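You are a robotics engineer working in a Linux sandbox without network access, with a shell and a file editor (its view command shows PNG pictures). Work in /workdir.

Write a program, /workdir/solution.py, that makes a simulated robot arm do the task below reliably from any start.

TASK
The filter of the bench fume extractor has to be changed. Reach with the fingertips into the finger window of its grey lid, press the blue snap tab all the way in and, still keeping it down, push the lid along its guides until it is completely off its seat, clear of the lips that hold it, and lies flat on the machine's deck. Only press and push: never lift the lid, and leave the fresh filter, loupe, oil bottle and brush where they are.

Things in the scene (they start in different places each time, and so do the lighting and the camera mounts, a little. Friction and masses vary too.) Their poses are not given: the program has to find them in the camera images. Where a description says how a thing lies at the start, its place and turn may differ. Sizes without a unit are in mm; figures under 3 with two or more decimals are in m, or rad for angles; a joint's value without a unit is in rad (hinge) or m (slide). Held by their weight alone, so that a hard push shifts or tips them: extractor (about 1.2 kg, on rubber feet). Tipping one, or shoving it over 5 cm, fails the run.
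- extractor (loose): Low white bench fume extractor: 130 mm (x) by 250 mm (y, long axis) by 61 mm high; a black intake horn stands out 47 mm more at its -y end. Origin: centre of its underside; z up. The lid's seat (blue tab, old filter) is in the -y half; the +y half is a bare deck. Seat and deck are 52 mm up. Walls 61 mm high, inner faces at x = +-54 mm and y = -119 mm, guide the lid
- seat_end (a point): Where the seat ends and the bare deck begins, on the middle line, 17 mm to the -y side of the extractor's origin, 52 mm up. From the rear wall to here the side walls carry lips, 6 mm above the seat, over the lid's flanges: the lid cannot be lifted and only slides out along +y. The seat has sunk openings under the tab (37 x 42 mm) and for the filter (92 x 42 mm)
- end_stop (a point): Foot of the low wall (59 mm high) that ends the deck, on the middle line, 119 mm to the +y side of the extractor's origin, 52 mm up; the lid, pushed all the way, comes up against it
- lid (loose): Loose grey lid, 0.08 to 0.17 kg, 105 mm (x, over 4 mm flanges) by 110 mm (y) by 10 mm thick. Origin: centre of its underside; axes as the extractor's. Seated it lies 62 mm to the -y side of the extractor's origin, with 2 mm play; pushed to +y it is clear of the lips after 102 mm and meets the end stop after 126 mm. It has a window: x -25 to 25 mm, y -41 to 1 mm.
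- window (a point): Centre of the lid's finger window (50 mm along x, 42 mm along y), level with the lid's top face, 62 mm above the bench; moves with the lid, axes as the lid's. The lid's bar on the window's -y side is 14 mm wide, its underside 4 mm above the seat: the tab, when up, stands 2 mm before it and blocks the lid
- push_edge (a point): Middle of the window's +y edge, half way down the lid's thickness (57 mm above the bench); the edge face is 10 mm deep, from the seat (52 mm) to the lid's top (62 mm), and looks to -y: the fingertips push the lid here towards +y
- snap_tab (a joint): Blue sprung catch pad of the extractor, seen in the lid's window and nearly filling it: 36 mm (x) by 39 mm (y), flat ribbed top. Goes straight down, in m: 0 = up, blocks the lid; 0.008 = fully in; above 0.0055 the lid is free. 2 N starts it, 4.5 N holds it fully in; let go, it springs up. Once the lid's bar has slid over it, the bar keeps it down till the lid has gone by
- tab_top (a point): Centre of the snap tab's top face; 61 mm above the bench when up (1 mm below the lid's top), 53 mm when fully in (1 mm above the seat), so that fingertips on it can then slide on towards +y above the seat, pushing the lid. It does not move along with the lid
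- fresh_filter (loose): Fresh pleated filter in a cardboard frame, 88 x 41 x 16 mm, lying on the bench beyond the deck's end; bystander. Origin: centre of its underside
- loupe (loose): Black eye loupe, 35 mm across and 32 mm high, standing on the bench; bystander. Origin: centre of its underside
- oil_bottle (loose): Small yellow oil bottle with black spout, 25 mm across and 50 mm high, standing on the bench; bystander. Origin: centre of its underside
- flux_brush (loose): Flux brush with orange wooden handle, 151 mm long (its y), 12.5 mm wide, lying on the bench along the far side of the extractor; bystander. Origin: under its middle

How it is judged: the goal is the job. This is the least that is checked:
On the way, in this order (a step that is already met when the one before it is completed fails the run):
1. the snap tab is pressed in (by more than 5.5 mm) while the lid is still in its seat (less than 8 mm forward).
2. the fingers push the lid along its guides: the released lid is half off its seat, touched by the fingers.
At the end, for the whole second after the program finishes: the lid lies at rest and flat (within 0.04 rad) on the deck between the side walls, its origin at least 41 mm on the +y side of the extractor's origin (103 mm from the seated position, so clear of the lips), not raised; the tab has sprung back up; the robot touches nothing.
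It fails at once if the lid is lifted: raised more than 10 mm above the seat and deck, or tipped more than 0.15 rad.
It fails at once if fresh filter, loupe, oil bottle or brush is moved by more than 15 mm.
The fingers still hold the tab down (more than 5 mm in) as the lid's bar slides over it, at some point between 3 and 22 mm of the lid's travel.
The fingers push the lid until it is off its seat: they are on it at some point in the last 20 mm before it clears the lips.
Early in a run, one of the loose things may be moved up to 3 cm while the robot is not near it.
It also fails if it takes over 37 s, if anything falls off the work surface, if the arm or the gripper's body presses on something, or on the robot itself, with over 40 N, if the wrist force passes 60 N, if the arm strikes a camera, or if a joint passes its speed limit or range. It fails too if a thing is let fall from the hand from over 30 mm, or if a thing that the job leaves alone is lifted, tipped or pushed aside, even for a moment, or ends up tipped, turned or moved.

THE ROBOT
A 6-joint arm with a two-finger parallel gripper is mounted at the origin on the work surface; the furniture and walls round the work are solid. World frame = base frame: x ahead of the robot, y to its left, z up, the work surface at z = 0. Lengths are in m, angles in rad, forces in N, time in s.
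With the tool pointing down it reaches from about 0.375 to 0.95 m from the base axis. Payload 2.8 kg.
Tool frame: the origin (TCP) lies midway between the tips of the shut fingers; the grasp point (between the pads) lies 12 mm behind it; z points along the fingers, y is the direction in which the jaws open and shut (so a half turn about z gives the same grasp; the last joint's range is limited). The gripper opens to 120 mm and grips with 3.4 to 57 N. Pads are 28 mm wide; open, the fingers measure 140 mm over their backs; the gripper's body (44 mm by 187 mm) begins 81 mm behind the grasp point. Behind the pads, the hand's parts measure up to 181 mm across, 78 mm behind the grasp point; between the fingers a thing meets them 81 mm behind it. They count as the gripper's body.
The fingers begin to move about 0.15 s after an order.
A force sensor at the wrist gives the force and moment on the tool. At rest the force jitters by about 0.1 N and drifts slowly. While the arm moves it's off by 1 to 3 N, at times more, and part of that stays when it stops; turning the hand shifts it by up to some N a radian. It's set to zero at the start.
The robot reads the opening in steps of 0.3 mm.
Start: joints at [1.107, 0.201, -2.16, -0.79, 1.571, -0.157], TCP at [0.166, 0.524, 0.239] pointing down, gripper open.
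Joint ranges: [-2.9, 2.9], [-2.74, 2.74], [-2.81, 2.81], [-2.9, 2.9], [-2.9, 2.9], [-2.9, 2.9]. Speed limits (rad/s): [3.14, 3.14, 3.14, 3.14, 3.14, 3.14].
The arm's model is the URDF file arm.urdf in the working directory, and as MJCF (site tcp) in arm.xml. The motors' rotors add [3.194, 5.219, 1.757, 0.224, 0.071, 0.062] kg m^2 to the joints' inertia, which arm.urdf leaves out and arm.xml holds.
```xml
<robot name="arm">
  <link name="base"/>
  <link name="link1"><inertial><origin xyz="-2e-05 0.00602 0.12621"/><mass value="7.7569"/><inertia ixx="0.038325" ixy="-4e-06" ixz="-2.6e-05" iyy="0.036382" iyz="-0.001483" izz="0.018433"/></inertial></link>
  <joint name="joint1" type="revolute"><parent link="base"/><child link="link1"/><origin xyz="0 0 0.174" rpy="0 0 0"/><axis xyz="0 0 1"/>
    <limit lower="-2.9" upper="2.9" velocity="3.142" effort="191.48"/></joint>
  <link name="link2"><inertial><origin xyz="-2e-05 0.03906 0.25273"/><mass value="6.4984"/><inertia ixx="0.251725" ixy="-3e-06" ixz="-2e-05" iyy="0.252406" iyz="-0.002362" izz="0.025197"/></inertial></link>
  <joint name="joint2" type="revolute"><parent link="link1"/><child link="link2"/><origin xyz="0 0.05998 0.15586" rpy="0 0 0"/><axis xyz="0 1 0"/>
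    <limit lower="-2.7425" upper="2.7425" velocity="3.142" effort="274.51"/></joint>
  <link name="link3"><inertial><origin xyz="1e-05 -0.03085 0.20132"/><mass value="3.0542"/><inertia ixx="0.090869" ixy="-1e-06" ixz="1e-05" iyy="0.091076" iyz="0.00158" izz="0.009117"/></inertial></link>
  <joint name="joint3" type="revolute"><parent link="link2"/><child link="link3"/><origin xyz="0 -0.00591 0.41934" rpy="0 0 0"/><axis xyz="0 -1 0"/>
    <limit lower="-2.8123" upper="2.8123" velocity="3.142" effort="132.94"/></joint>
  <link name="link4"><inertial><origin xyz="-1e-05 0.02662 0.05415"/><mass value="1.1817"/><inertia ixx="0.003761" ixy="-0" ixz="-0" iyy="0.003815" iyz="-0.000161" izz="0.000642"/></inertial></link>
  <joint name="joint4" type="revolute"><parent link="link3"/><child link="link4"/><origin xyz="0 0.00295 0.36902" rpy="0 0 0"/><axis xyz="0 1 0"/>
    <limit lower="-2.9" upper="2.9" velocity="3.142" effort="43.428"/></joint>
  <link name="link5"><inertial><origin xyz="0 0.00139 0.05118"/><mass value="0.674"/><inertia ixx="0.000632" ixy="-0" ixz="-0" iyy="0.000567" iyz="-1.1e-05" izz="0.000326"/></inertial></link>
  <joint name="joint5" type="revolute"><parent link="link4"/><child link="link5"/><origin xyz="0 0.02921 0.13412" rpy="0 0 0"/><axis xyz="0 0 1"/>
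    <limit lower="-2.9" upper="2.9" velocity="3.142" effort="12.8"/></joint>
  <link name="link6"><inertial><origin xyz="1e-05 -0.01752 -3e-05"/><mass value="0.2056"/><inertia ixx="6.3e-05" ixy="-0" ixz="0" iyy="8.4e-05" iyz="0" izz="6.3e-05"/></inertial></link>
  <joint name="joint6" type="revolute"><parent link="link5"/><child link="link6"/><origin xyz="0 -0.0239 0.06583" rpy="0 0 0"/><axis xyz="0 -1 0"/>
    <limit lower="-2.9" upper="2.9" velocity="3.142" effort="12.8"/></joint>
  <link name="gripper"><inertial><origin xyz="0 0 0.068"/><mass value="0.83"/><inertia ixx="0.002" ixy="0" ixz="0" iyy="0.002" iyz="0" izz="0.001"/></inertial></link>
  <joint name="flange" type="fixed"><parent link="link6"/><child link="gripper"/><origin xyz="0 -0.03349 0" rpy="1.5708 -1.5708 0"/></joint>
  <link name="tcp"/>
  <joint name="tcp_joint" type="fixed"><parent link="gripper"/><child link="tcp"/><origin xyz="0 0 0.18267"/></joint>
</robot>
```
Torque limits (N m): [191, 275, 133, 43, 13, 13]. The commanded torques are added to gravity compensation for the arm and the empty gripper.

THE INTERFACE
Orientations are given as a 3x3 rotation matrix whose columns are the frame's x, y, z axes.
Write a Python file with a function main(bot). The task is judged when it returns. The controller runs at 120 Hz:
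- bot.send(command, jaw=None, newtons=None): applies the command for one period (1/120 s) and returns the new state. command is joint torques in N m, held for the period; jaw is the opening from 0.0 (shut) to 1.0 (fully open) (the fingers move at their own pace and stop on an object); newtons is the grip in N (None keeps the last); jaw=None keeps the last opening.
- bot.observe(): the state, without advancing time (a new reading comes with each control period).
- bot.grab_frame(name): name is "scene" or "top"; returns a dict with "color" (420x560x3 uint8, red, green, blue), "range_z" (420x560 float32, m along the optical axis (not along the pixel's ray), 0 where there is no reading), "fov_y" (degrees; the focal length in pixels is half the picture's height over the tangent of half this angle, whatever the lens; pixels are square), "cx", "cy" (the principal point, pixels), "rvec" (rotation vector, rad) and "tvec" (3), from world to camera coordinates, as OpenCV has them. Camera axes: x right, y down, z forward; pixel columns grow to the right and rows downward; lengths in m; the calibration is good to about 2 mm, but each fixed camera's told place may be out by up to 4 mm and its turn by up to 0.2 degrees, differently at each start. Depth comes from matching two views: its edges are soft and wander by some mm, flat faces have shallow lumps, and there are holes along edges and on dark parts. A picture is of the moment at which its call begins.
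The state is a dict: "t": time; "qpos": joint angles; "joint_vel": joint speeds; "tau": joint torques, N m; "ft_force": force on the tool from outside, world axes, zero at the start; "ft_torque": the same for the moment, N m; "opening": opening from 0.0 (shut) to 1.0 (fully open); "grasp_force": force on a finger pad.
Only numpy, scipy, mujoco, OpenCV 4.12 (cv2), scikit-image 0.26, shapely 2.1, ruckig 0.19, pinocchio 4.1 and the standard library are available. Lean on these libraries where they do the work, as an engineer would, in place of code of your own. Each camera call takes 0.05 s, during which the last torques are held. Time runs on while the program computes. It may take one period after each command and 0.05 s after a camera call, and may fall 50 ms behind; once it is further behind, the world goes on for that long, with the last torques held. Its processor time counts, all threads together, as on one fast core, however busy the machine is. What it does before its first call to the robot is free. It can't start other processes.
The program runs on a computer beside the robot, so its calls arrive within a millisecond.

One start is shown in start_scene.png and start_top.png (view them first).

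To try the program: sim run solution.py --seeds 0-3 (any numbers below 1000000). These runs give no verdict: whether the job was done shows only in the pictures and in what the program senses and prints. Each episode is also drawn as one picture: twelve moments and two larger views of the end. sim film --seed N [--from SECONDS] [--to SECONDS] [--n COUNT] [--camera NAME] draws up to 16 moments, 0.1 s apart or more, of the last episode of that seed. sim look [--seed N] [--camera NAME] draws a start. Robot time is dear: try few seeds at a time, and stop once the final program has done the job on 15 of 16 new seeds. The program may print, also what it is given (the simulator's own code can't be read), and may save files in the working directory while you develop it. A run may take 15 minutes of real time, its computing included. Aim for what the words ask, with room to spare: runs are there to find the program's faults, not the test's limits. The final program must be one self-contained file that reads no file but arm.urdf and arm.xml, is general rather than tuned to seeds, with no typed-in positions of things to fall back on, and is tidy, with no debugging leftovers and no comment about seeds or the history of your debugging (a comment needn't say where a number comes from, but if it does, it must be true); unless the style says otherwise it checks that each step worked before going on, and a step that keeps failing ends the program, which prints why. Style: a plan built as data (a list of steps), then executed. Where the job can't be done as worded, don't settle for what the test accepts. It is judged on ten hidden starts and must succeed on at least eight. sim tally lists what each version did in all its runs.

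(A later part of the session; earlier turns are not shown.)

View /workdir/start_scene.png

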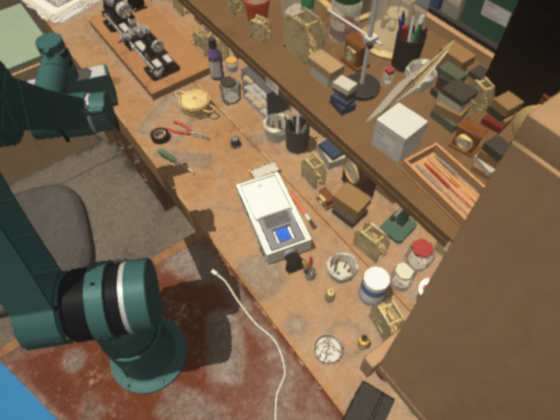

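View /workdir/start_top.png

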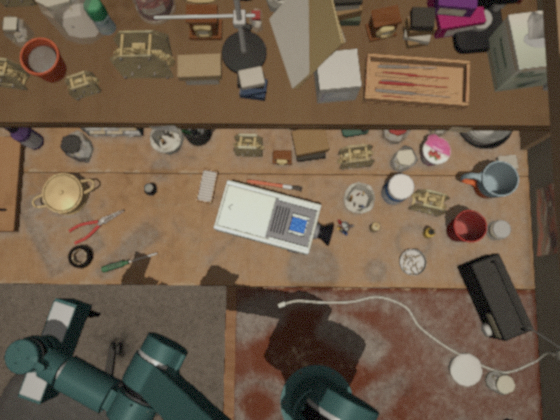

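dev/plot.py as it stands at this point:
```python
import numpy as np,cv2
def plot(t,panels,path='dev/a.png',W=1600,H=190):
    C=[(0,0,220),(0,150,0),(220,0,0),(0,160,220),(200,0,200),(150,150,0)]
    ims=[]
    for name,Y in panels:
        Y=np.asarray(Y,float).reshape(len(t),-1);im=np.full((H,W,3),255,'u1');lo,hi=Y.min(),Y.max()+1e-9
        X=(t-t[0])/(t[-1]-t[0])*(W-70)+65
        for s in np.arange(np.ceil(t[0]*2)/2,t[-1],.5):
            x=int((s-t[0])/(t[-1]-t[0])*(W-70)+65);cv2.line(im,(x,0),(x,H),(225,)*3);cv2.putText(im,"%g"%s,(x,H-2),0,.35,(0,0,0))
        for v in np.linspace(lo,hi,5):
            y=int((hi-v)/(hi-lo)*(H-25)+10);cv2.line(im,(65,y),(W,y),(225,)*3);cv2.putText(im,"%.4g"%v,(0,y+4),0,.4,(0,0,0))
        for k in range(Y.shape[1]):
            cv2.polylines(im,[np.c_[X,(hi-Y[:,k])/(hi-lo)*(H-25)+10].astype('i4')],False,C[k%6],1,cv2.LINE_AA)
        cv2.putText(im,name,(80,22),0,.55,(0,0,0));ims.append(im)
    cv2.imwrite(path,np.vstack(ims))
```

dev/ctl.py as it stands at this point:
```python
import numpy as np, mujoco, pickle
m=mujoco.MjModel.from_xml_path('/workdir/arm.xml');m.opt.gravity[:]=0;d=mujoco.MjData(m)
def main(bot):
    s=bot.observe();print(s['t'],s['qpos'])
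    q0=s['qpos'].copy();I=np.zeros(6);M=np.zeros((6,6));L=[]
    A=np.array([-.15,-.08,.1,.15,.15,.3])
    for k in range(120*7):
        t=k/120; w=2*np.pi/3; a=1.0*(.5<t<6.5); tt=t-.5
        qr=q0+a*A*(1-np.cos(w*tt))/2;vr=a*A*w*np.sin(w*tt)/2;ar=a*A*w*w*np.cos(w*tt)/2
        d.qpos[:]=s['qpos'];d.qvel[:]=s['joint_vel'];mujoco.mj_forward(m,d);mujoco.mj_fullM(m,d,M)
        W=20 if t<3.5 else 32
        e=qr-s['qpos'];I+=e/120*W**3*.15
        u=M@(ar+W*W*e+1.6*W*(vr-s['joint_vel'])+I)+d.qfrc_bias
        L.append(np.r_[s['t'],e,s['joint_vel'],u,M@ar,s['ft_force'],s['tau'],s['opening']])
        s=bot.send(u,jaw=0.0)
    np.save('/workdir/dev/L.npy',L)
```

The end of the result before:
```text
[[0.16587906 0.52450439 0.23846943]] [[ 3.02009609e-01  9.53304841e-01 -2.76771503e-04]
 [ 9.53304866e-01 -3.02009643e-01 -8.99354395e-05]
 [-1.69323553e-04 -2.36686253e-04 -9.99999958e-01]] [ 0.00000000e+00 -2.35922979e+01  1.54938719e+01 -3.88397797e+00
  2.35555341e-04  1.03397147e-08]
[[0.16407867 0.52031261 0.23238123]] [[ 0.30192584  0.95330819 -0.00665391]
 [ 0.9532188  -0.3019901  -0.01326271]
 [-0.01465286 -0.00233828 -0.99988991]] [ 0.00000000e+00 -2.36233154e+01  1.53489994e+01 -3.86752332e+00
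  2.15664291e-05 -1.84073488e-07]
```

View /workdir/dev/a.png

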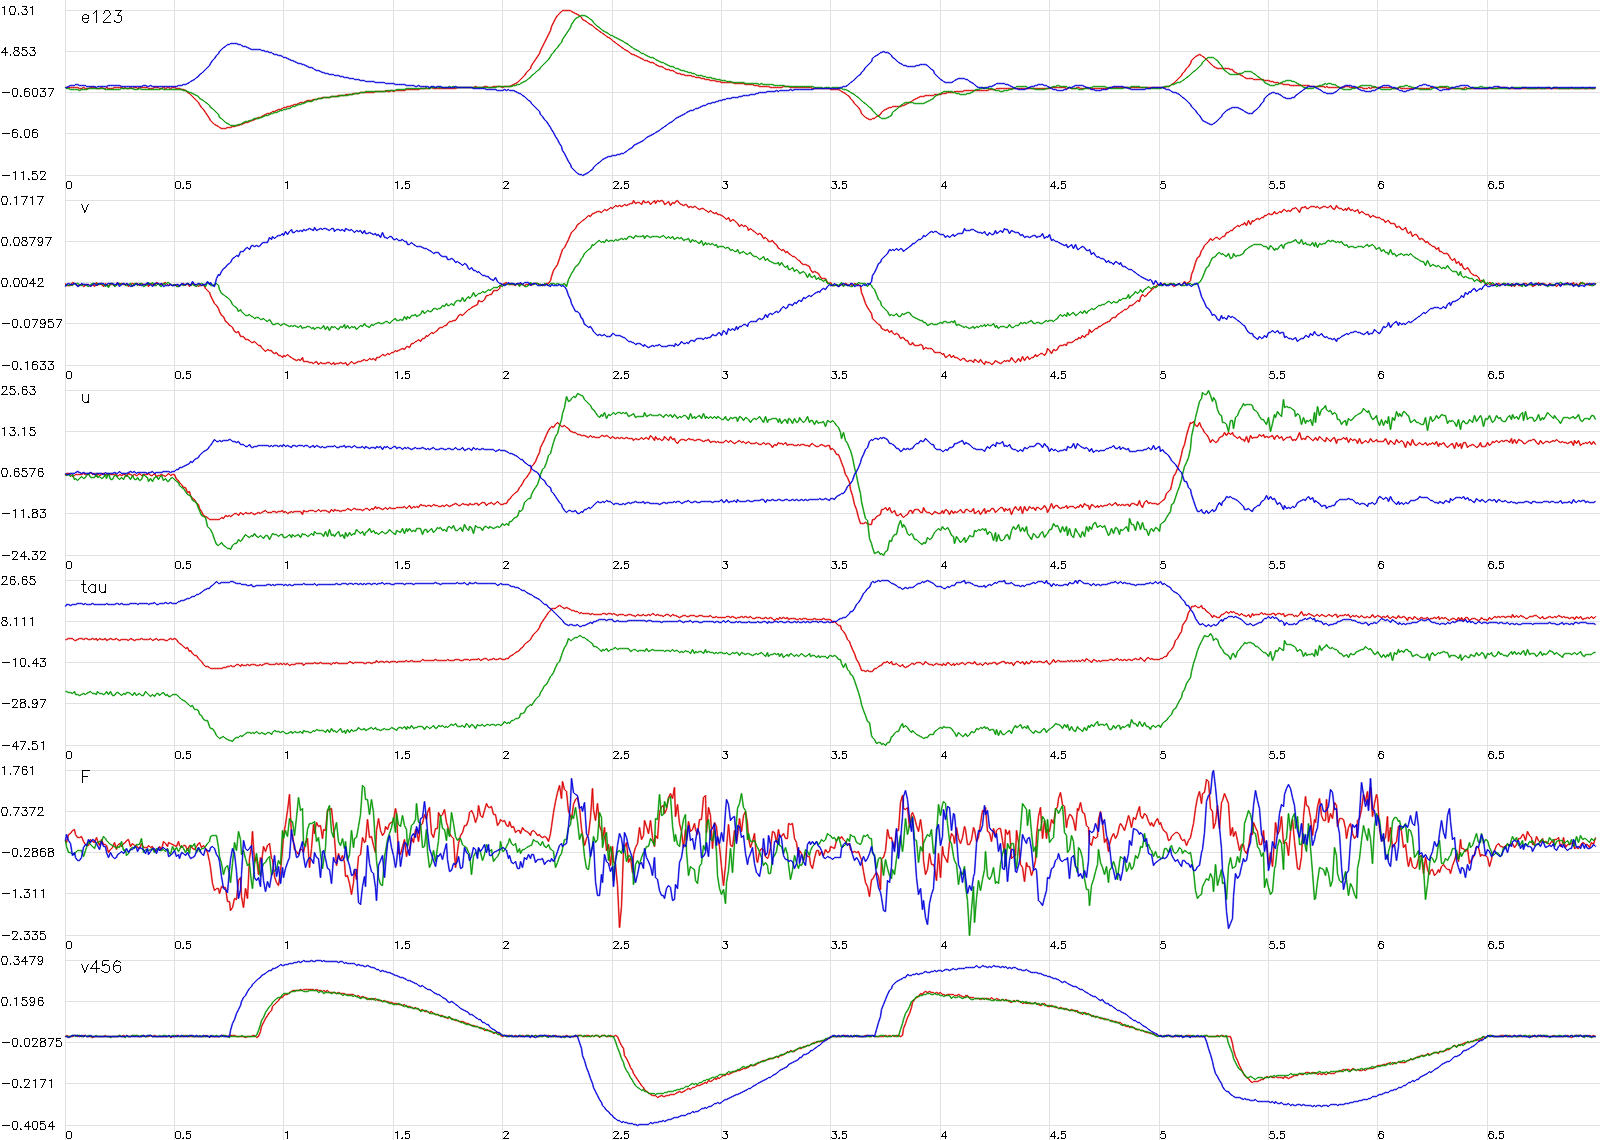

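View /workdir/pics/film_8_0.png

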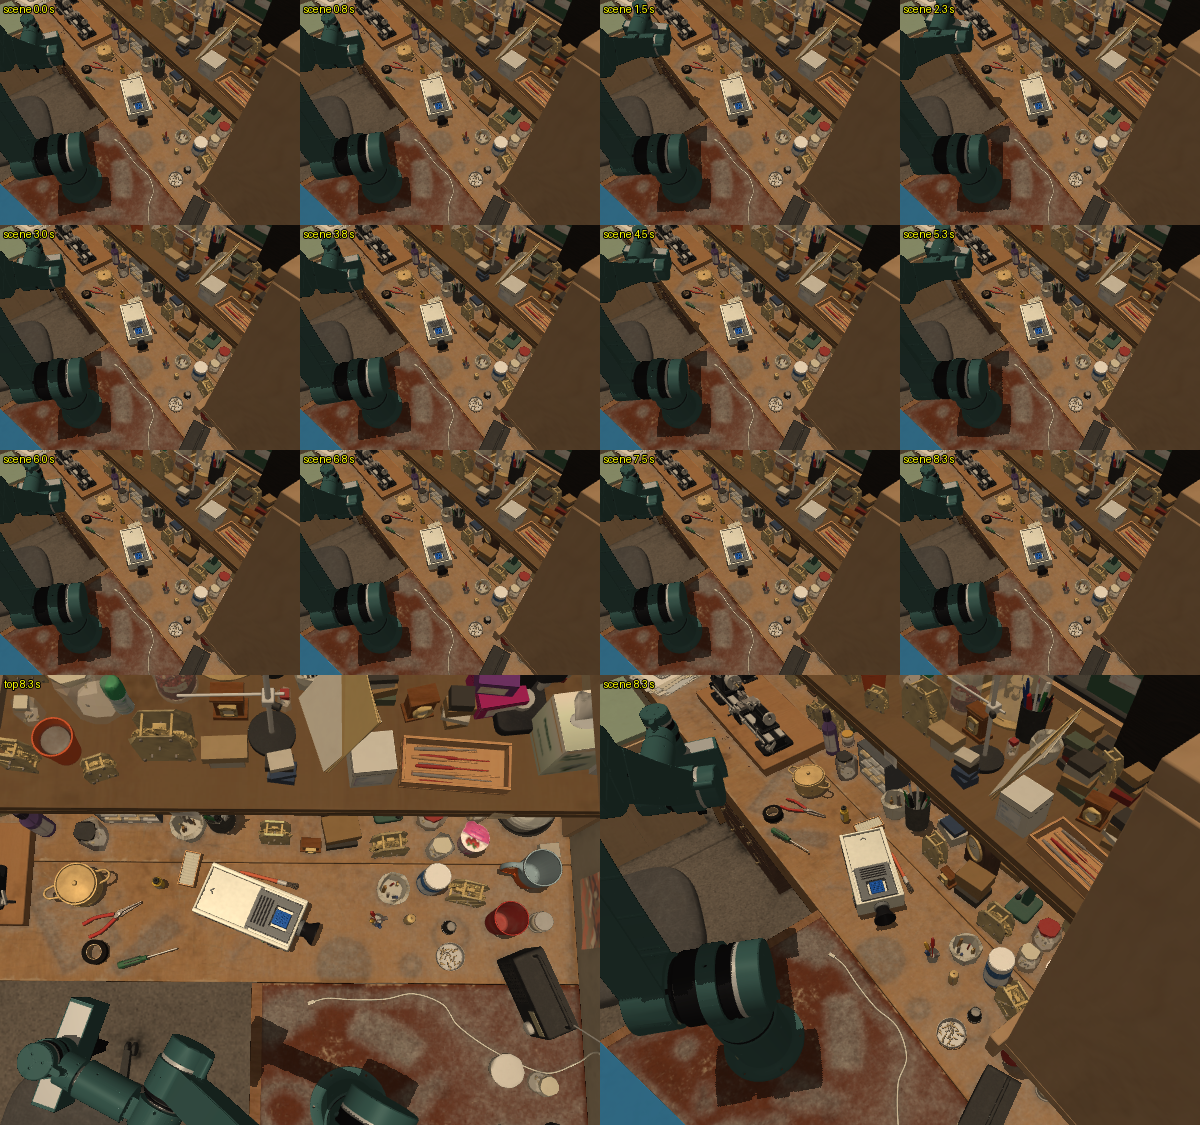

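```bash
cd /workdir; cat > dev/fake.py <<'E'
import numpy as np, mujoco
class Fake:
    """elastic joints + motor friction, optional tab contact"""
    def __init__(s,fs=1.0,delay=0,ks=1.0,lag=0.004,ext=None,zeta=.004):
        s.m=mujoco.MjModel.from_xml_path('/workdir/arm.xml');s.J=s.m.dof_armature.copy();s.m.dof_armature[:]=[0,0,0,0,0.002,0.002]
        s.d=mujoco.MjData(s.m);s.K=np.array([5300,5300,2400,1000,400,400.])*ks;s.D=s.K*zeta
        s.F=np.array([10,16.6,8,3.0,.95,.8])*fs;s.B=np.array([5,8,4,.7,.3,.35])
        s.th=np.array([1.107,.201,-2.16,-.79,1.571,-.157]);s.w=np.zeros(6);s.d.qpos[:]=s.th;mujoco.mj_forward(s.m,s.d)
        s.d.qpos[:]-=s.d.qfrc_bias/s.K;s.n=16;s.h=1/120/s.n;s.m.opt.timestep=s.h;s.m.dof_damping[:]=s.D
        s.t=0;s.Q=[np.zeros(6)]*delay;s.u=np.zeros(6);s.lag=lag;s.ext=ext;s.f=np.zeros(3);s.r=np.random.default_rng(0);s.g=mujoco.MjData(s.m);s.op=1.;s.jaw=1.
    def observe(s):
        return dict(t=s.t,qpos=s.d.qpos+s.r.normal(0,1.5e-5,6),joint_vel=s.w+s.r.normal(0,.002,6),ft_force=s.f+s.r.normal(0,.2,3),ft_torque=np.zeros(3),opening=s.op,tau=s.u)
    def send(s,c,jaw=None,newtons=None):
        if jaw is not None:s.jaw=jaw
        s.op+=np.clip(s.jaw-s.op,-.02,.02)
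        s.Q.append(np.array(c));c=s.Q.pop(0);s.g.qpos[:]=s.d.qpos;mujoco.mj_forward(s.m,s.g);Jp=np.zeros((3,6));mujoco.mj_jacSite(s.m,s.g,Jp,None,0)
        for _ in range(s.n):
            s.u=s.u+(c-s.u)*min(1,s.h/s.lag)
            sp=s.K*(s.th-s.d.qpos)+s.D*(s.w-s.d.qvel)
            w=s.w+s.h*(s.u+s.g.qfrc_bias-sp-s.B*s.w)/s.J;lim=s.h*s.F/s.J
            s.w=w-np.clip(w,-lim,lim);s.th=s.th+s.h*s.w
            if s.ext:s.f=s.ext(s.d.site_xpos[0],Jp@s.d.qvel)
            s.d.qfrc_applied[:]=s.K*(s.th-s.d.qpos)+s.D*s.w+Jp.T@s.f;mujoco.mj_step(s.m,s.d)
        s.t+=1/120;return s.observe()
E
cp dev/L.npy dev/L0.npy; python -c "
import sys;sys.path.insert(0,'dev')
from plot import *;from fake import *;import ctl
R=np.load('dev/L0.npy');t=R[:,0]
g=mujoco.MjData(ctl.m);m2=mujoco.MjModel.from_xml_path('arm.xml')
# actuator lag
u=np.diff(R[:,13]);ta=np.diff(R[:,28]);A=np.stack([u[5-k:len(u)-k] for k in range(5)],1);print(np.linalg.lstsq(A,ta[5:],rcond=None)[0])
P=[('real',R[:,1:4]*1e3)]
for kw in [dict(),dict(zeta=.001),dict(zeta=.002,delay=1),dict(zeta=.004,delay=1),dict(zeta=.008,delay=1)]:
  ctl.main(Fake(**kw));L=np.load('dev/L.npy');P.append((str(kw),L[:,1:4]*1e3))
plot(t,P)
"
```

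View /workdir/dev/a.png

```text
[0.0128055  0.88453876 0.02873892 0.0214432  0.00919938]
0 [ 1.10700189  0.2054494  -2.16644617 -0.78611445  1.57099138 -0.15699458]
0 [ 1.10700189  0.2054494  -2.16644617 -0.78611445  1.57099138 -0.15699458]
0 [ 1.10700189  0.2054494  -2.16644617 -0.78611445  1.57099138 -0.15699458]
0 [ 1.10700189  0.2054494  -2.16644617 -0.78611445  1.57099138 -0.15699458]
0 [ 1.10700189  0.2054494  -2.16644617 -0.78611445  1.57099138 -0.15699458]
```

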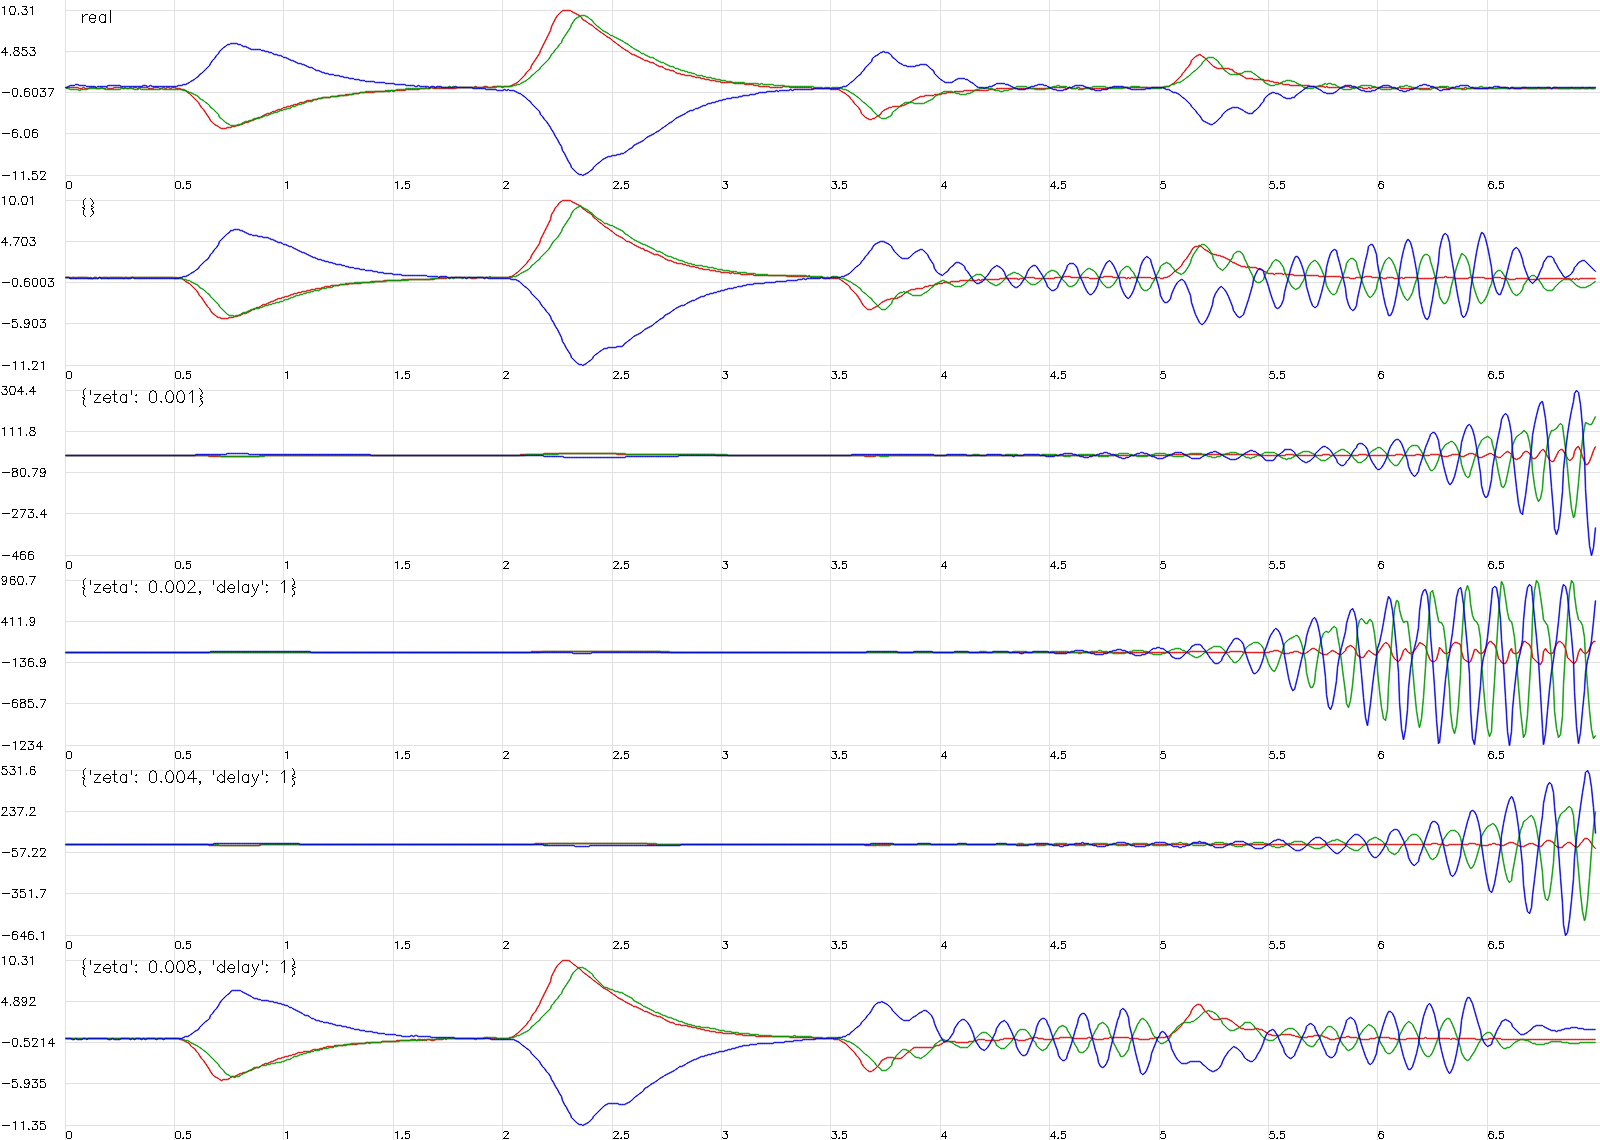

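```bash
cd /workdir; cat > solution.py <<'E'
"""Release the snap tab of the fume extractor and slide its lid onto the deck.

The job is the list PLAN at the end of the file. Every step checks its own
result; a failed step names the step from which the job is taken up again.
"""
import os
from dataclasses import dataclass

import cv2
import mujoco
import numpy as np
from ruckig import InputParameter, Ruckig, Trajectory

cv2.setNumThreads(1)

DT = 1 / 120

# Extractor and lid, in m. y is counted along the extractor from the tab's centre.
BODY_SIZE = np.array([0.130, 0.250])
BODY_CENTRE_Y = 0.0815
TAB_AREA = 0.036 * 0.039
TAB_TOP_Z = 0.061
TAB_STROKE = 0.008
PUSH_EDGE_Y = 0.0205
LID_CLEAR, LID_STOP = 0.103, 0.126


class StepFailed(Exception):
    """A step did not have the result it should."""


def require(condition, why):
    if not condition:
        raise StepFailed(why)


@dataclass
class Frame:
    """Level frame at the tab's centre, with the extractor's axes."""
    xy: np.ndarray
    yaw: float

    @property
    def axes(self):
        c, s = np.cos(self.yaw), np.sin(self.yaw)
        return np.array([[c, -s, 0], [s, c, 0], [0, 0, 1]])

    def point(self, x, y, z):
        """World position of local x, y at height z above the bench."""
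        return np.stack(np.broadcast_arrays(x, y, z), -1) @ self.axes.T + [*self.xy, 0]

    def local(self, point):
        return (point - [*self.xy, 0]) @ self.axes


# ---------------------------------------------------------------- perception

class View:
    """One camera picture, with the means to see it from straight above."""
    CELL = 0.002

    def __init__(self, picture):
        self.color = picture["color"].astype(np.float32)
        depth = picture["range_z"]
        rows, cols = depth.shape
        self.focal = rows / 2 / np.tan(np.radians(picture["fov_y"]) / 2)
        self.centre = np.array([picture["cx"], picture["cy"]])
        self.rotation = cv2.Rodrigues(np.asarray(picture["rvec"], float))[0]
        self.eye = -self.rotation.T @ np.ravel(picture["tvec"])
        u = (np.arange(cols) - self.centre[0]) / self.focal
        v = (np.arange(rows)[:, None] - self.centre[1]) / self.focal
        up = self.rotation[:, 2]
        height = self.eye[2] + depth * (u * up[0] + v * up[1] + up[2])
        self.height = np.where(depth > 0, height, 0).astype(np.float32)

    def on_top_plane(self, pixels):
        """World xy where the pixels' rays meet the level of the tab's top."""
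        pixels = np.atleast_2d(pixels)
        rays = np.c_[(pixels - self.centre) / self.focal, np.ones(len(pixels))] @ self.rotation
        return self.eye[:2] + rays[:, :2] * (TAB_TOP_Z - self.eye[2]) / rays[:, 2:]

    def plan_view(self, image, frame, x_range, y_range):
        """The image resampled on a grid in the frame, and the grid's x and y."""
        x, y = np.meshgrid(*(np.arange(lo, hi + 1e-6, self.CELL) for lo, hi in (x_range, y_range)))
        seen = (frame.point(x, y, TAB_TOP_Z) - self.eye) @ self.rotation.T
        pixels = (seen[..., :2] / seen[..., 2:] * self.focal + self.centre).astype(np.float32)
        return cv2.remap(image, pixels, None, cv2.INTER_LINEAR), x, y

    def tab_candidates(self):
        """World xy of the blue patches that have the tab's height and size."""
        red, blue = self.color[..., 0], self.color[..., 2]
        blueness = (blue - red) / (blue + red + 20)
        mask = (blueness > 0.18) & (np.abs(self.height - TAB_TOP_Z) < 0.025)
        mask = cv2.morphologyEx(mask.astype(np.uint8), cv2.MORPH_CLOSE, np.ones((3, 3)))
        _, _, stats, centroids = cv2.connectedComponentsWithStats(mask)
        found = []
        for area, pixel in zip(stats[1:, cv2.CC_STAT_AREA], centroids[1:]):
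            xy, right, down = self.on_top_plane(pixel + [[0, 0], [1, 0], [0, 1]])
            if 0.6 < area * abs(np.linalg.det([right - xy, down - xy])) / TAB_AREA < 1.5:
                found.append(xy)
        return found

    def body_yaw(self, tab_xy):
        """Rough yaw of the box round the tab, or None if it is not the extractor."""
        span = (-0.26, 0.26)
        height, x, _ = self.plan_view(cv2.medianBlur(self.height, 5), Frame(tab_xy, 0), span, span)
        mask = (np.abs(height - 0.058) < 0.018).astype(np.uint8)
        disc = cv2.getStructuringElement(cv2.MORPH_ELLIPSE, (31, 31))
        labels = cv2.connectedComponents(cv2.morphologyEx(mask, cv2.MORPH_OPEN, disc))[1]
        label = labels[len(x) // 2, len(x) // 2]
        if label == 0:
            return None
        cells = cv2.findNonZero((labels == label).astype(np.uint8))
        corners = cv2.boxPoints(cv2.minAreaRect(cells)) * self.CELL + span[0]
        short, long = sorted((corners[1] - corners[0], corners[2] - corners[1]), key=np.linalg.norm)
        size = np.linalg.norm([short, long], axis=1)
        centre = corners.mean(0)
        along = long / size[1] * np.sign(long @ centre)
        if np.any(np.abs(size - BODY_SIZE) > 0.03) or np.linalg.norm(centre - along * BODY_CENTRE_Y) > 0.02:
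            return None
        return float(np.arctan2(-along[0], along[1]))

    def sharpen_yaw(self, tab_xy, yaw):
        """The yaw nearby at which the machine's edges line up best with the grid."""
        turns = np.linspace(-0.08, 0.08, 17)
        blue = np.ascontiguousarray(self.color[..., 2])
        scores = []
        for turn in turns:
            image = self.plan_view(blue, Frame(tab_xy, yaw + turn), (-0.072, 0.072), (-0.04, 0.2))[0]
            scores.append(np.sum(np.diff(image.mean(0)) ** 2))
        best = int(np.clip(np.argmax(scores), 2, len(turns) - 3))
        a, b, _ = np.polyfit(turns[best - 2:best + 3], scores[best - 2:best + 3], 2)
        return yaw + float(np.clip(-b / (2 * a), turns[best - 1], turns[best + 1]))

    def find_extractor(self):
        for xy in self.tab_candidates():
            yaw = self.body_yaw(xy)
            if yaw is not None:
                return Frame(xy, self.sharpen_yaw(xy, yaw))
        return None


# ------------------------------------------------------------------- control

class Arm:
    """Position control of the arm, with the fingers shut and pointing down."""
    FRICTION = np.array([10.0, 16.6, 8.0, 3.0, 0.95, 0.8])
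    KP, KD, KI = 2200.0, 75.0, 9000.0    # per unit of rotor inertia
    BLEND = 8.0                          # 1/s, pull of the joint reading on the motor angle

    def __init__(self, bot, model):
        self.bot, self.model, self.data = bot, model, mujoco.MjData(model)
        self.state = bot.observe()
        self.q_ref = self.state["qpos"].copy()
        self.motor_q = self.q_ref.copy()
        self.integral = np.zeros(6)
        self.smooth_force, self.force_zero = np.zeros(3), np.zeros(3)

    def kinematics(self, q):
        """TCP position, orientation and Jacobian."""
        self.data.qpos[:] = q
        mujoco.mj_kinematics(self.model, self.data)
        mujoco.mj_comPos(self.model, self.data)
        jacobian = np.zeros((6, 6))
        site = self.data.site("tcp")
        mujoco.mj_jacSite(self.model, self.data, jacobian[:3], jacobian[3:], site.id)
        return site.xpos.copy(), site.xmat.reshape(3, 3).copy(), jacobian

    def solve(self, position, rotation, q):
        """Joint angles near q for a TCP pose and the Jacobian there, or None."""
        for _ in range(60):
            p, r, jacobian = self.kinematics(q)
            error = np.r_[position - p, cv2.Rodrigues(rotation @ r.T)[0].ravel()]
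            if np.abs(error).max() < 1e-6:
                inside = np.all(np.abs(q) < self.model.jnt_range[:, 1] - 0.05)
                return (q, jacobian) if inside else None
            step = np.linalg.solve(jacobian, error)
            q = q + step * min(1, 0.3 / np.abs(step).max())
        return None

    @property
    def tcp(self):
        return self.kinematics(self.state["qpos"])[0]

    @property
    def force(self):
        return self.smooth_force - self.force_zero

    def servo(self, q, speed=np.zeros(6), acceleration=np.zeros(6)):
        """One control period. The joints are springy, so the stiff loop acts on the
        motor angle: the integrated joint speed, drawn slowly to the joint reading."""
        self.q_ref = q
        measured_speed = self.state["joint_vel"]
        self.motor_q += DT * (measured_speed + self.BLEND * (self.state["qpos"] - self.motor_q))
        error = q - self.motor_q
        rotor = self.model.dof_armature
        self.integral = np.clip(self.integral + DT * self.KI * rotor * error, -self.FRICTION, self.FRICTION)
        self.data.qpos[:], self.data.qvel[:], self.data.qacc[:] = q, speed, acceleration
        mujoco.mj_inverse(self.model, self.data)
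        torque = (self.data.qfrc_inverse + self.integral
                  + rotor * (self.KP * error + self.KD * (speed - measured_speed))
                  + 0.9 * self.FRICTION * np.tanh((speed + 4 * error) / 0.003))
        self.state = self.bot.send(torque, jaw=0.0, newtons=20.0)
        self.smooth_force += 0.25 * (self.state["ft_force"] - self.smooth_force)

    def hold(self, seconds):
        """Stand still; returns the mean force of the second half of the wait."""
        forces = []
        for _ in range(round(seconds / DT)):
            self.servo(self.q_ref)
            forces.append(self.force)
        return np.mean(forces[len(forces) // 2:], axis=0)

    def tare(self):
        self.force_zero = self.force_zero + self.hold(0.4)

    def relax(self):
        """Leave the arm to gravity compensation and joint friction, for taking pictures."""
        self.hold(0.15)
        self.integral[:] = 0
        self.state = self.bot.send(np.zeros(6))

    @staticmethod
    def profile(distance, speed, acceleration):
        """Distance, speed and acceleration, period by period, of a smooth move."""
        request, trajectory = InputParameter(1), Trajectory(1)
        request.current_position, request.target_position = [0.0], [distance]
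        request.max_velocity, request.max_acceleration = [speed], [acceleration]
        request.max_jerk = [acceleration / 0.17]
        Ruckig(1).calculate(request, trajectory)
        for t in np.arange(DT, trajectory.duration + DT, DT):
            yield np.ravel(trajectory.at_time(min(t, trajectory.duration)))

    def swing(self, goal):
        """Straight move in joint space, through free air."""
        start = self.q_ref
        distance = np.abs(goal - start).max()
        if distance > 1e-5:
            direction = (goal - start) / distance
            for s, v, a in self.profile(distance, 1.2, 2.5):
                self.servo(start + s * direction, v * direction, a * direction)

    def glide(self, goal, speed, stop=lambda: False):
        """Straight move of the TCP; returns False if stop() ended it early."""
        start, rotation, _ = self.kinematics(self.q_ref)
        distance = np.linalg.norm(goal - start)
        direction = (goal - start) / max(distance, 1e-9)
        for s, v, a in self.profile(distance, speed, 4 * speed):
            solution = self.solve(start + s * direction, rotation, self.q_ref)
            require(solution is not None, "the path is out of the arm's reach")
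            q, jacobian = solution
            rate = np.linalg.solve(jacobian, np.r_[direction, 0, 0, 0])
            self.servo(q, v * rate, a * rate)
            if stop():
                return False
        return True
E
cat > dev/t1.py <<'E'
import sys;sys.path[:0]=['dev','.']
from plot import *;from fake import *;import solution as S,pickle,glob,time
for p in sorted(glob.glob('dev/fr_*')):
    fr=pickle.load(open(p,'rb'));o=''
    for n in fr:
      for f in fr[n]:
        t=time.time();v=S.View(f);F=v.find_extractor();t=time.time()-t
        o+=" | %s %d"%(n,len(v.tab_candidates()))+(" %.1f %.1f %.4f (%.3f) %dms"%(*F.xy*1e3,F.yaw,v.body_yaw(F.xy),t*1e3) if F else ' None')
    print(o)
def ext(p,v):
    d=.061-p[2];f=0 if d<0 or p[1]>.16 else min(d*2e4,2+d*312)+max(0,d-.008)*2e4
    return np.r_[-f*v[:2]/np.hypot(np.linalg.norm(v[:2]),.002),f]
P=[]
for fs in(.7,1,1.35):
    b=Fake(fs=fs,ext=ext,lag=.002);m=mujoco.MjModel.from_xml_path('arm.xml');m.opt.gravity[:]=0
    a=S.Arm(b,m);L=[];sv=a.servo
    def servo(*x):
        sv(*x);L.append(np.r_[b.t,(a.tcp-a.kinematics(a.q_ref)[0])*1e3,b.f])
    a.servo=servo
    F=S.Frame(np.array([.46,.12]),-.3);R=F.axes@np.diag([-1,1,-1])
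    a.swing(a.solve(F.point(0,.08,.12),R,a.q_ref)[0]);a.relax();n=len(L);a.glide(F.point(0,0,.071),.1);a.tare()
    a.glide(F.point(0,0,.049),.008,lambda:a.force[2]>7);a.hold(.4);z=a.tcp[2];print(z,a.force,a.q_ref)
    a.glide(F.point(0,.033,z),.02);a.glide(F.point(0,.043,z+.002),.02);a.glide(F.point(0,.127,z+.002),.04);a.hold(.3)
    L=np.array(L)[n:];P.append(L)
n=min(map(len,P));plot(P[0][:n,0],[x for L in P for x in(('e',L[:n,1:4]),('f',L[:n,4:]))])
E
python dev/t1.py
```

View /workdir/dev/a.png

```text
 | top 1 496.4 110.1 0.0370 (0.058) 29ms | top 1 496.1 110.3 0.0371 (0.064) 21ms | scene 1 495.1 111.0 0.0350 (0.032) 19ms | scene 1 495.1 111.0 0.0352 (0.030) 20ms
 | top 1 442.8 164.0 -0.3907 (-0.388) 22ms | top 1 442.8 163.9 -0.3910 (-0.391) 21ms | scene 1 439.3 166.1 -0.3901 (-0.400) 19ms | scene 1 439.3 166.1 -0.3899 (-0.388) 19ms
 | top 1 434.2 79.5 0.3120 (0.322) 18ms | top 1 434.2 79.5 0.3118 (0.322) 18ms | scene 1 437.5 74.1 0.3070 (0.310) 18ms | scene 1 437.5 74.1 0.3073 (0.301) 18ms
 | top 1 459.2 51.2 -0.3330 (-0.345) 18ms | top 1 459.4 51.1 -0.3326 (-0.332) 17ms | scene 1 454.4 54.7 -0.3315 (-0.322) 17ms | scene 1 454.4 54.7 -0.3312 (-0.337) 16ms
 | top 1 462.0 143.2 -0.3430 (-0.349) 18ms | top 1 462.0 143.1 -0.3428 (-0.339) 19ms | scene 2 462.5 142.7 -0.3374 (-0.342) 25ms | scene 2 462.5 142.7 -0.3373 (-0.338) 24ms
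 | top 1 470.5 119.9 -0.1888 (-0.176) 18ms | top 1 470.5 119.9 -0.1893 (-0.181) 17ms | scene 2 471.8 119.7 -0.1831 (-0.161) 26ms | scene 2 471.9 119.7 -0.1832 (-0.163) 26ms
0.05283218147001392 [ 0.43214893 -7.55647464  7.91162143] [ 0.07278621  0.65896282 -2.45336463 -1.54153248  1.57079974 -2.76881012]
0.05286711264025448 [-0.71433931  6.81021685  7.21952213] [ 0.07278621  0.65896282 -2.45336463 -1.54153248  1.57079974 -2.76881012]
0.05287124125069448 [-0.70680442  6.72109321  7.13517904] [ 0.07278621  0.65896282 -2.45336463 -1.54153248  1.57079974 -2.76881012]
```

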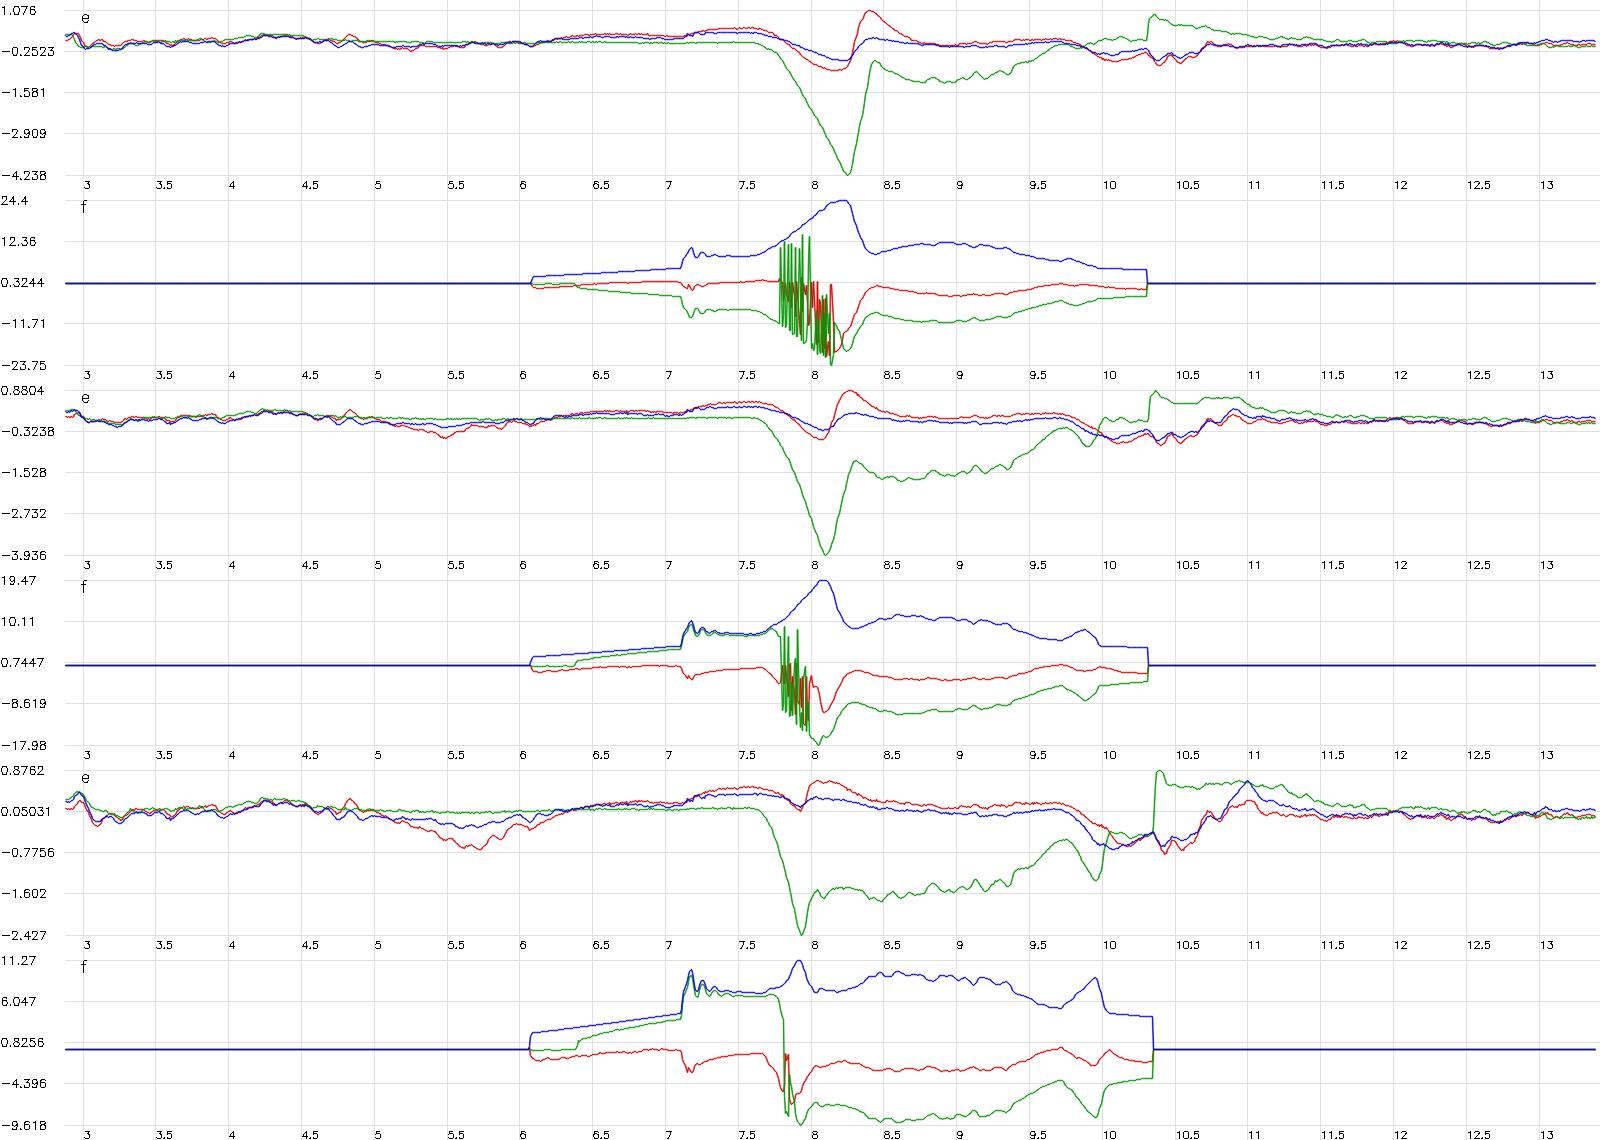

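```bash
cd /workdir; cat >> solution.py <<'E'


# --------------------------------------------------------------------- steps

class Job:
    """The steps of the job and what they have learnt so far."""
    CAMERAS = ("top", "scene")
    FINGER_REACH = 0.010     # from the TCP to the back of a shut finger
    TRAVEL_Z = 0.12
    MAX_PUSH = 11.0          # N; much more would shove the extractor

    def __init__(self, bot, model):
        self.bot, self.arm = bot, Arm(bot, model)
        self.park_q = self.arm.q_ref.copy()
        self.frame = None        # the extractor
        self.sightings = {}      # the extractor as each camera has it
        self.travel = 0.0        # of the lid from its seat
        self.floor_z = TAB_TOP_Z - TAB_STROKE    # TCP height with the tab fully in

    def fingers_at(self, travel, z):
        """TCP position that puts the lid at the given travel."""
        return self.frame.point(0, travel + PUSH_EDGE_Y - self.FINGER_REACH, z)

    def push_line(self, goal, speed):
        """Move in or near the lid, stopping if anything resists too much."""
        free = self.arm.glide(goal, speed, lambda: np.linalg.norm(self.arm.force[:2]) > self.MAX_PUSH
                              or self.arm.force[2] > 2 * self.MAX_PUSH)
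        require(free, f"the fingers are blocked (force {self.arm.force.round(1)} N)")

    def withdraw(self):
        """Take the fingers off the lid and park the arm out of the cameras' way."""
        arm = self.arm
        if arm.tcp[2] < TAB_TOP_Z + 0.005:
            arm.glide(arm.tcp + self.frame.axes @ [0, -0.004, 0], 0.02)
        if arm.tcp[2] < self.TRAVEL_Z - 0.005:
            arm.glide(np.r_[arm.tcp[:2], self.TRAVEL_Z], 0.08)
        arm.swing(self.park_q)
        arm.relax()
        require(np.abs(arm.state["qpos"] - self.park_q).max() < 0.03, "the arm did not reach its parking place")

    def survey(self):
        """Find the extractor and its lid in both cameras."""
        views = {name: View(self.bot.grab_frame(name)) for name in self.CAMERAS}
        self.arm.state = self.bot.observe()
        found = {name: view.find_extractor() for name, view in views.items()}
        self.sightings = {name: frame for name, frame in found.items() if frame}
        require(self.sightings, "no camera shows the extractor with its blue tab")
        places = np.array([frame.xy for frame in self.sightings.values()])
        require(np.ptp(places, axis=0).max() < 0.02, "the cameras disagree on where the tab is")
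        heading = sum(np.exp(1j * frame.yaw) for frame in self.sightings.values())
        self.frame = Frame(places.mean(0), float(np.angle(heading)))
        return views

    def approach(self, y):
        """Bring the shut fingers over the extractor, jaws along its length."""
        goal = self.frame.point(0, y, self.TRAVEL_Z)
        hands = (self.frame.axes @ np.diag([-side, side, -1]) for side in (1, -1))
        options = [found[0] for hand in hands if (found := self.arm.solve(goal, hand, self.arm.q_ref))]
        require(options, "the extractor is out of reach")
        self.arm.swing(min(options, key=lambda q: abs(q[5])))
        self.arm.relax()
        require(np.linalg.norm(self.arm.tcp - goal) < 0.003, "the hand did not arrive over the extractor")
        require(self.arm.state["opening"] < 0.03, "the fingers did not shut")

    def confirm(self):
        """With the hand now close by, check that the extractor has not been moved."""
        for name, before in self.sightings.items():
            tabs = View(self.bot.grab_frame(name)).tab_candidates()
            self.arm.state = self.bot.observe()
            print(name, [(xy - before.xy).round(4) for xy in tabs])  #DEV
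            if any(np.linalg.norm(xy - before.xy) < 0.0025 for xy in tabs):
                return
        raise StepFailed("the tab is no longer where it was seen")

    def enter(self, clearance):
        """Stop just above the middle of the lid's window."""
        y = self.travel
        self.push_line(self.frame.point(0, y, TAB_TOP_Z + 0.03), 0.12)
        self.push_line(self.frame.point(0, y, TAB_TOP_Z + clearance), 0.06)
        self.arm.tare()

    def press(self, force, speed):
        """Press the tab onto its stop, then ease off to its spring's own force."""
        arm = self.arm
        stopped = not arm.glide(self.frame.point(0, 0, TAB_TOP_Z - TAB_STROKE - 0.004), speed,
                                lambda: arm.force[2] > force)
        require(stopped, "the fingers met nothing at the tab's place")
        arm.hold(0.15)
        self.floor_z = arm.tcp[2]
        require(self.floor_z < TAB_TOP_Z - TAB_STROKE + 0.002,
                f"the fingers stopped {1000 * self.floor_z:.1f} mm up, short of the tab's full stroke")
        arm.glide(self.frame.point(0, 0, self.floor_z + 0.0003), speed)
        require(arm.hold(0.2)[2] > 2.0, "the tab is not pushing back on the fingers")

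    def push(self, travel, height, speed):
        """Slide the lid to the given travel, ending at a height above the pressed tab."""
        goal = self.fingers_at(travel, self.floor_z + height)
        self.push_line(goal, speed)
        require(np.linalg.norm(self.arm.tcp - goal) < 0.004, "the fingers fell behind their path")

    def inspect(self):
        views = self.survey()
        import pickle  #DEV
        pickle.dump({n: [self.bot.grab_frame(n)] for n in self.CAMERAS}, open("/workdir/dev/end_%.0f.pkl" % (self.frame.yaw * 1000), "wb"))  #DEV


@dataclass
class Step:
    name: str
    action: object
    arguments: dict


PLAN = [
    Step("park", Job.withdraw, {}),
    Step("find the extractor", Job.survey, {}),
    Step("approach", Job.approach, dict(y=0.10)),
    Step("confirm", Job.confirm, {}),
    Step("go to the window", Job.enter, dict(clearance=0.006)),
    Step("press the tab", Job.press, dict(force=7.0, speed=0.007)),
    Step("slide the bar over the tab", Job.push, dict(travel=0.022, height=0.0003, speed=0.02)),
    Step("rise clear of the seat's openings", Job.push, dict(travel=0.030, height=0.002, speed=0.02)),
    Step("push the lid onto the deck", Job.push, dict(travel=0.116, height=0.002, speed=0.04)),
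    Step("withdraw", Job.withdraw, {}),
    Step("inspect", Job.inspect, {}),
]


def main(bot):
    model = mujoco.MjModel.from_xml_path(os.path.join(os.path.dirname(os.path.abspath(__file__)), "arm.xml"))
    model.opt.gravity[:] = 0
    job = Job(bot, model)
    L = []; sv = job.arm.servo  #DEV
    def servo(*x):  #DEV
        sv(*x); a = job.arm  #DEV
        if job.frame: L.append(np.r_[a.state["t"], job.frame.local(a.tcp), (a.tcp - a.kinematics(a.q_ref)[0]) @ job.frame.axes, a.force @ job.frame.axes, a.state["ft_torque"] @ job.frame.axes])  #DEV
    job.arm.servo = servo  #DEV
    try:
        for step in PLAN:
            step.action(job, **step.arguments)
            print(step.name, job.arm.state["t"], job.arm.tcp.round(4), job.arm.force.round(1))
    finally:
        np.save("/workdir/dev/L.npy", L)
E
sim run solution.py --seeds 1
cat > dev/pl.py <<'E'
import sys;sys.path[:0]=['dev','.']
from plot import *
L=np.load(sys.argv[1] if len(sys.argv)>1 else 'dev/L.npy');L=L[L[:,3]<.075]
plot(L[:,0],[('y',L[:,2]*1e3),('z',np.minimum(L[:,3]*1e3,63)),('e',L[:,4:7]*1e3),('F',L[:,7:10]),('M',L[:,10:13])])
E
python dev/pl.py
```

View /workdir/dev/a.png

```text
seed 1: ran (17.81 s)
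  peaks (forces smoothed over 0.04 s; joint_speed as a share of its limit): {'wrist_N': 10.37, 'joint_speed': 0.38}
  printed:
    park 0.1583 [0.164  0.5202 0.2322] [-0.1  0.  -0.1]
    find the extractor 0.2583 [0.164  0.5202 0.2322] [-0.1  0.  -0.1]
    approach 1.825 [0.4057 0.1722 0.1204] [-0.6  0.2 -0.2]
    top []
    scene [array([-0.0002, -0.    ])]
    confirm 1.925 [0.4057 0.1722 0.1203] [-0.6  0.2 -0.2]
    go to the window 4.4417 [0.4359 0.0767 0.0671] [-0.1 -0.   0. ]
    press the tab 7.4417 [0.4359 0.0767 0.0535] [-3.   0.3  4.3]
    slide the bar over the tab 9.4917 [0.4256 0.1082 0.0533] [-0.2 -0.6 -0.4]
    rise clear of the seat's openings 10.325 [0.4238 0.1151 0.0553] [ 0.6 -1.6 -1.6]
    push the lid onto the deck 12.9 [0.3973 0.1971 0.0553] [ 0.2 -0.4 -0.1]
    withdraw 16.3083 [0.1642 0.5199 0.2318] [ 0.5  0.2 -0.1]
    inspect 16.4083 [0.1642 0.5198 0.2317] [ 0.5  0.2 -0.1]
seed 1 drawn, picture: /workdir/pics/film_9_1.png
1 run
```

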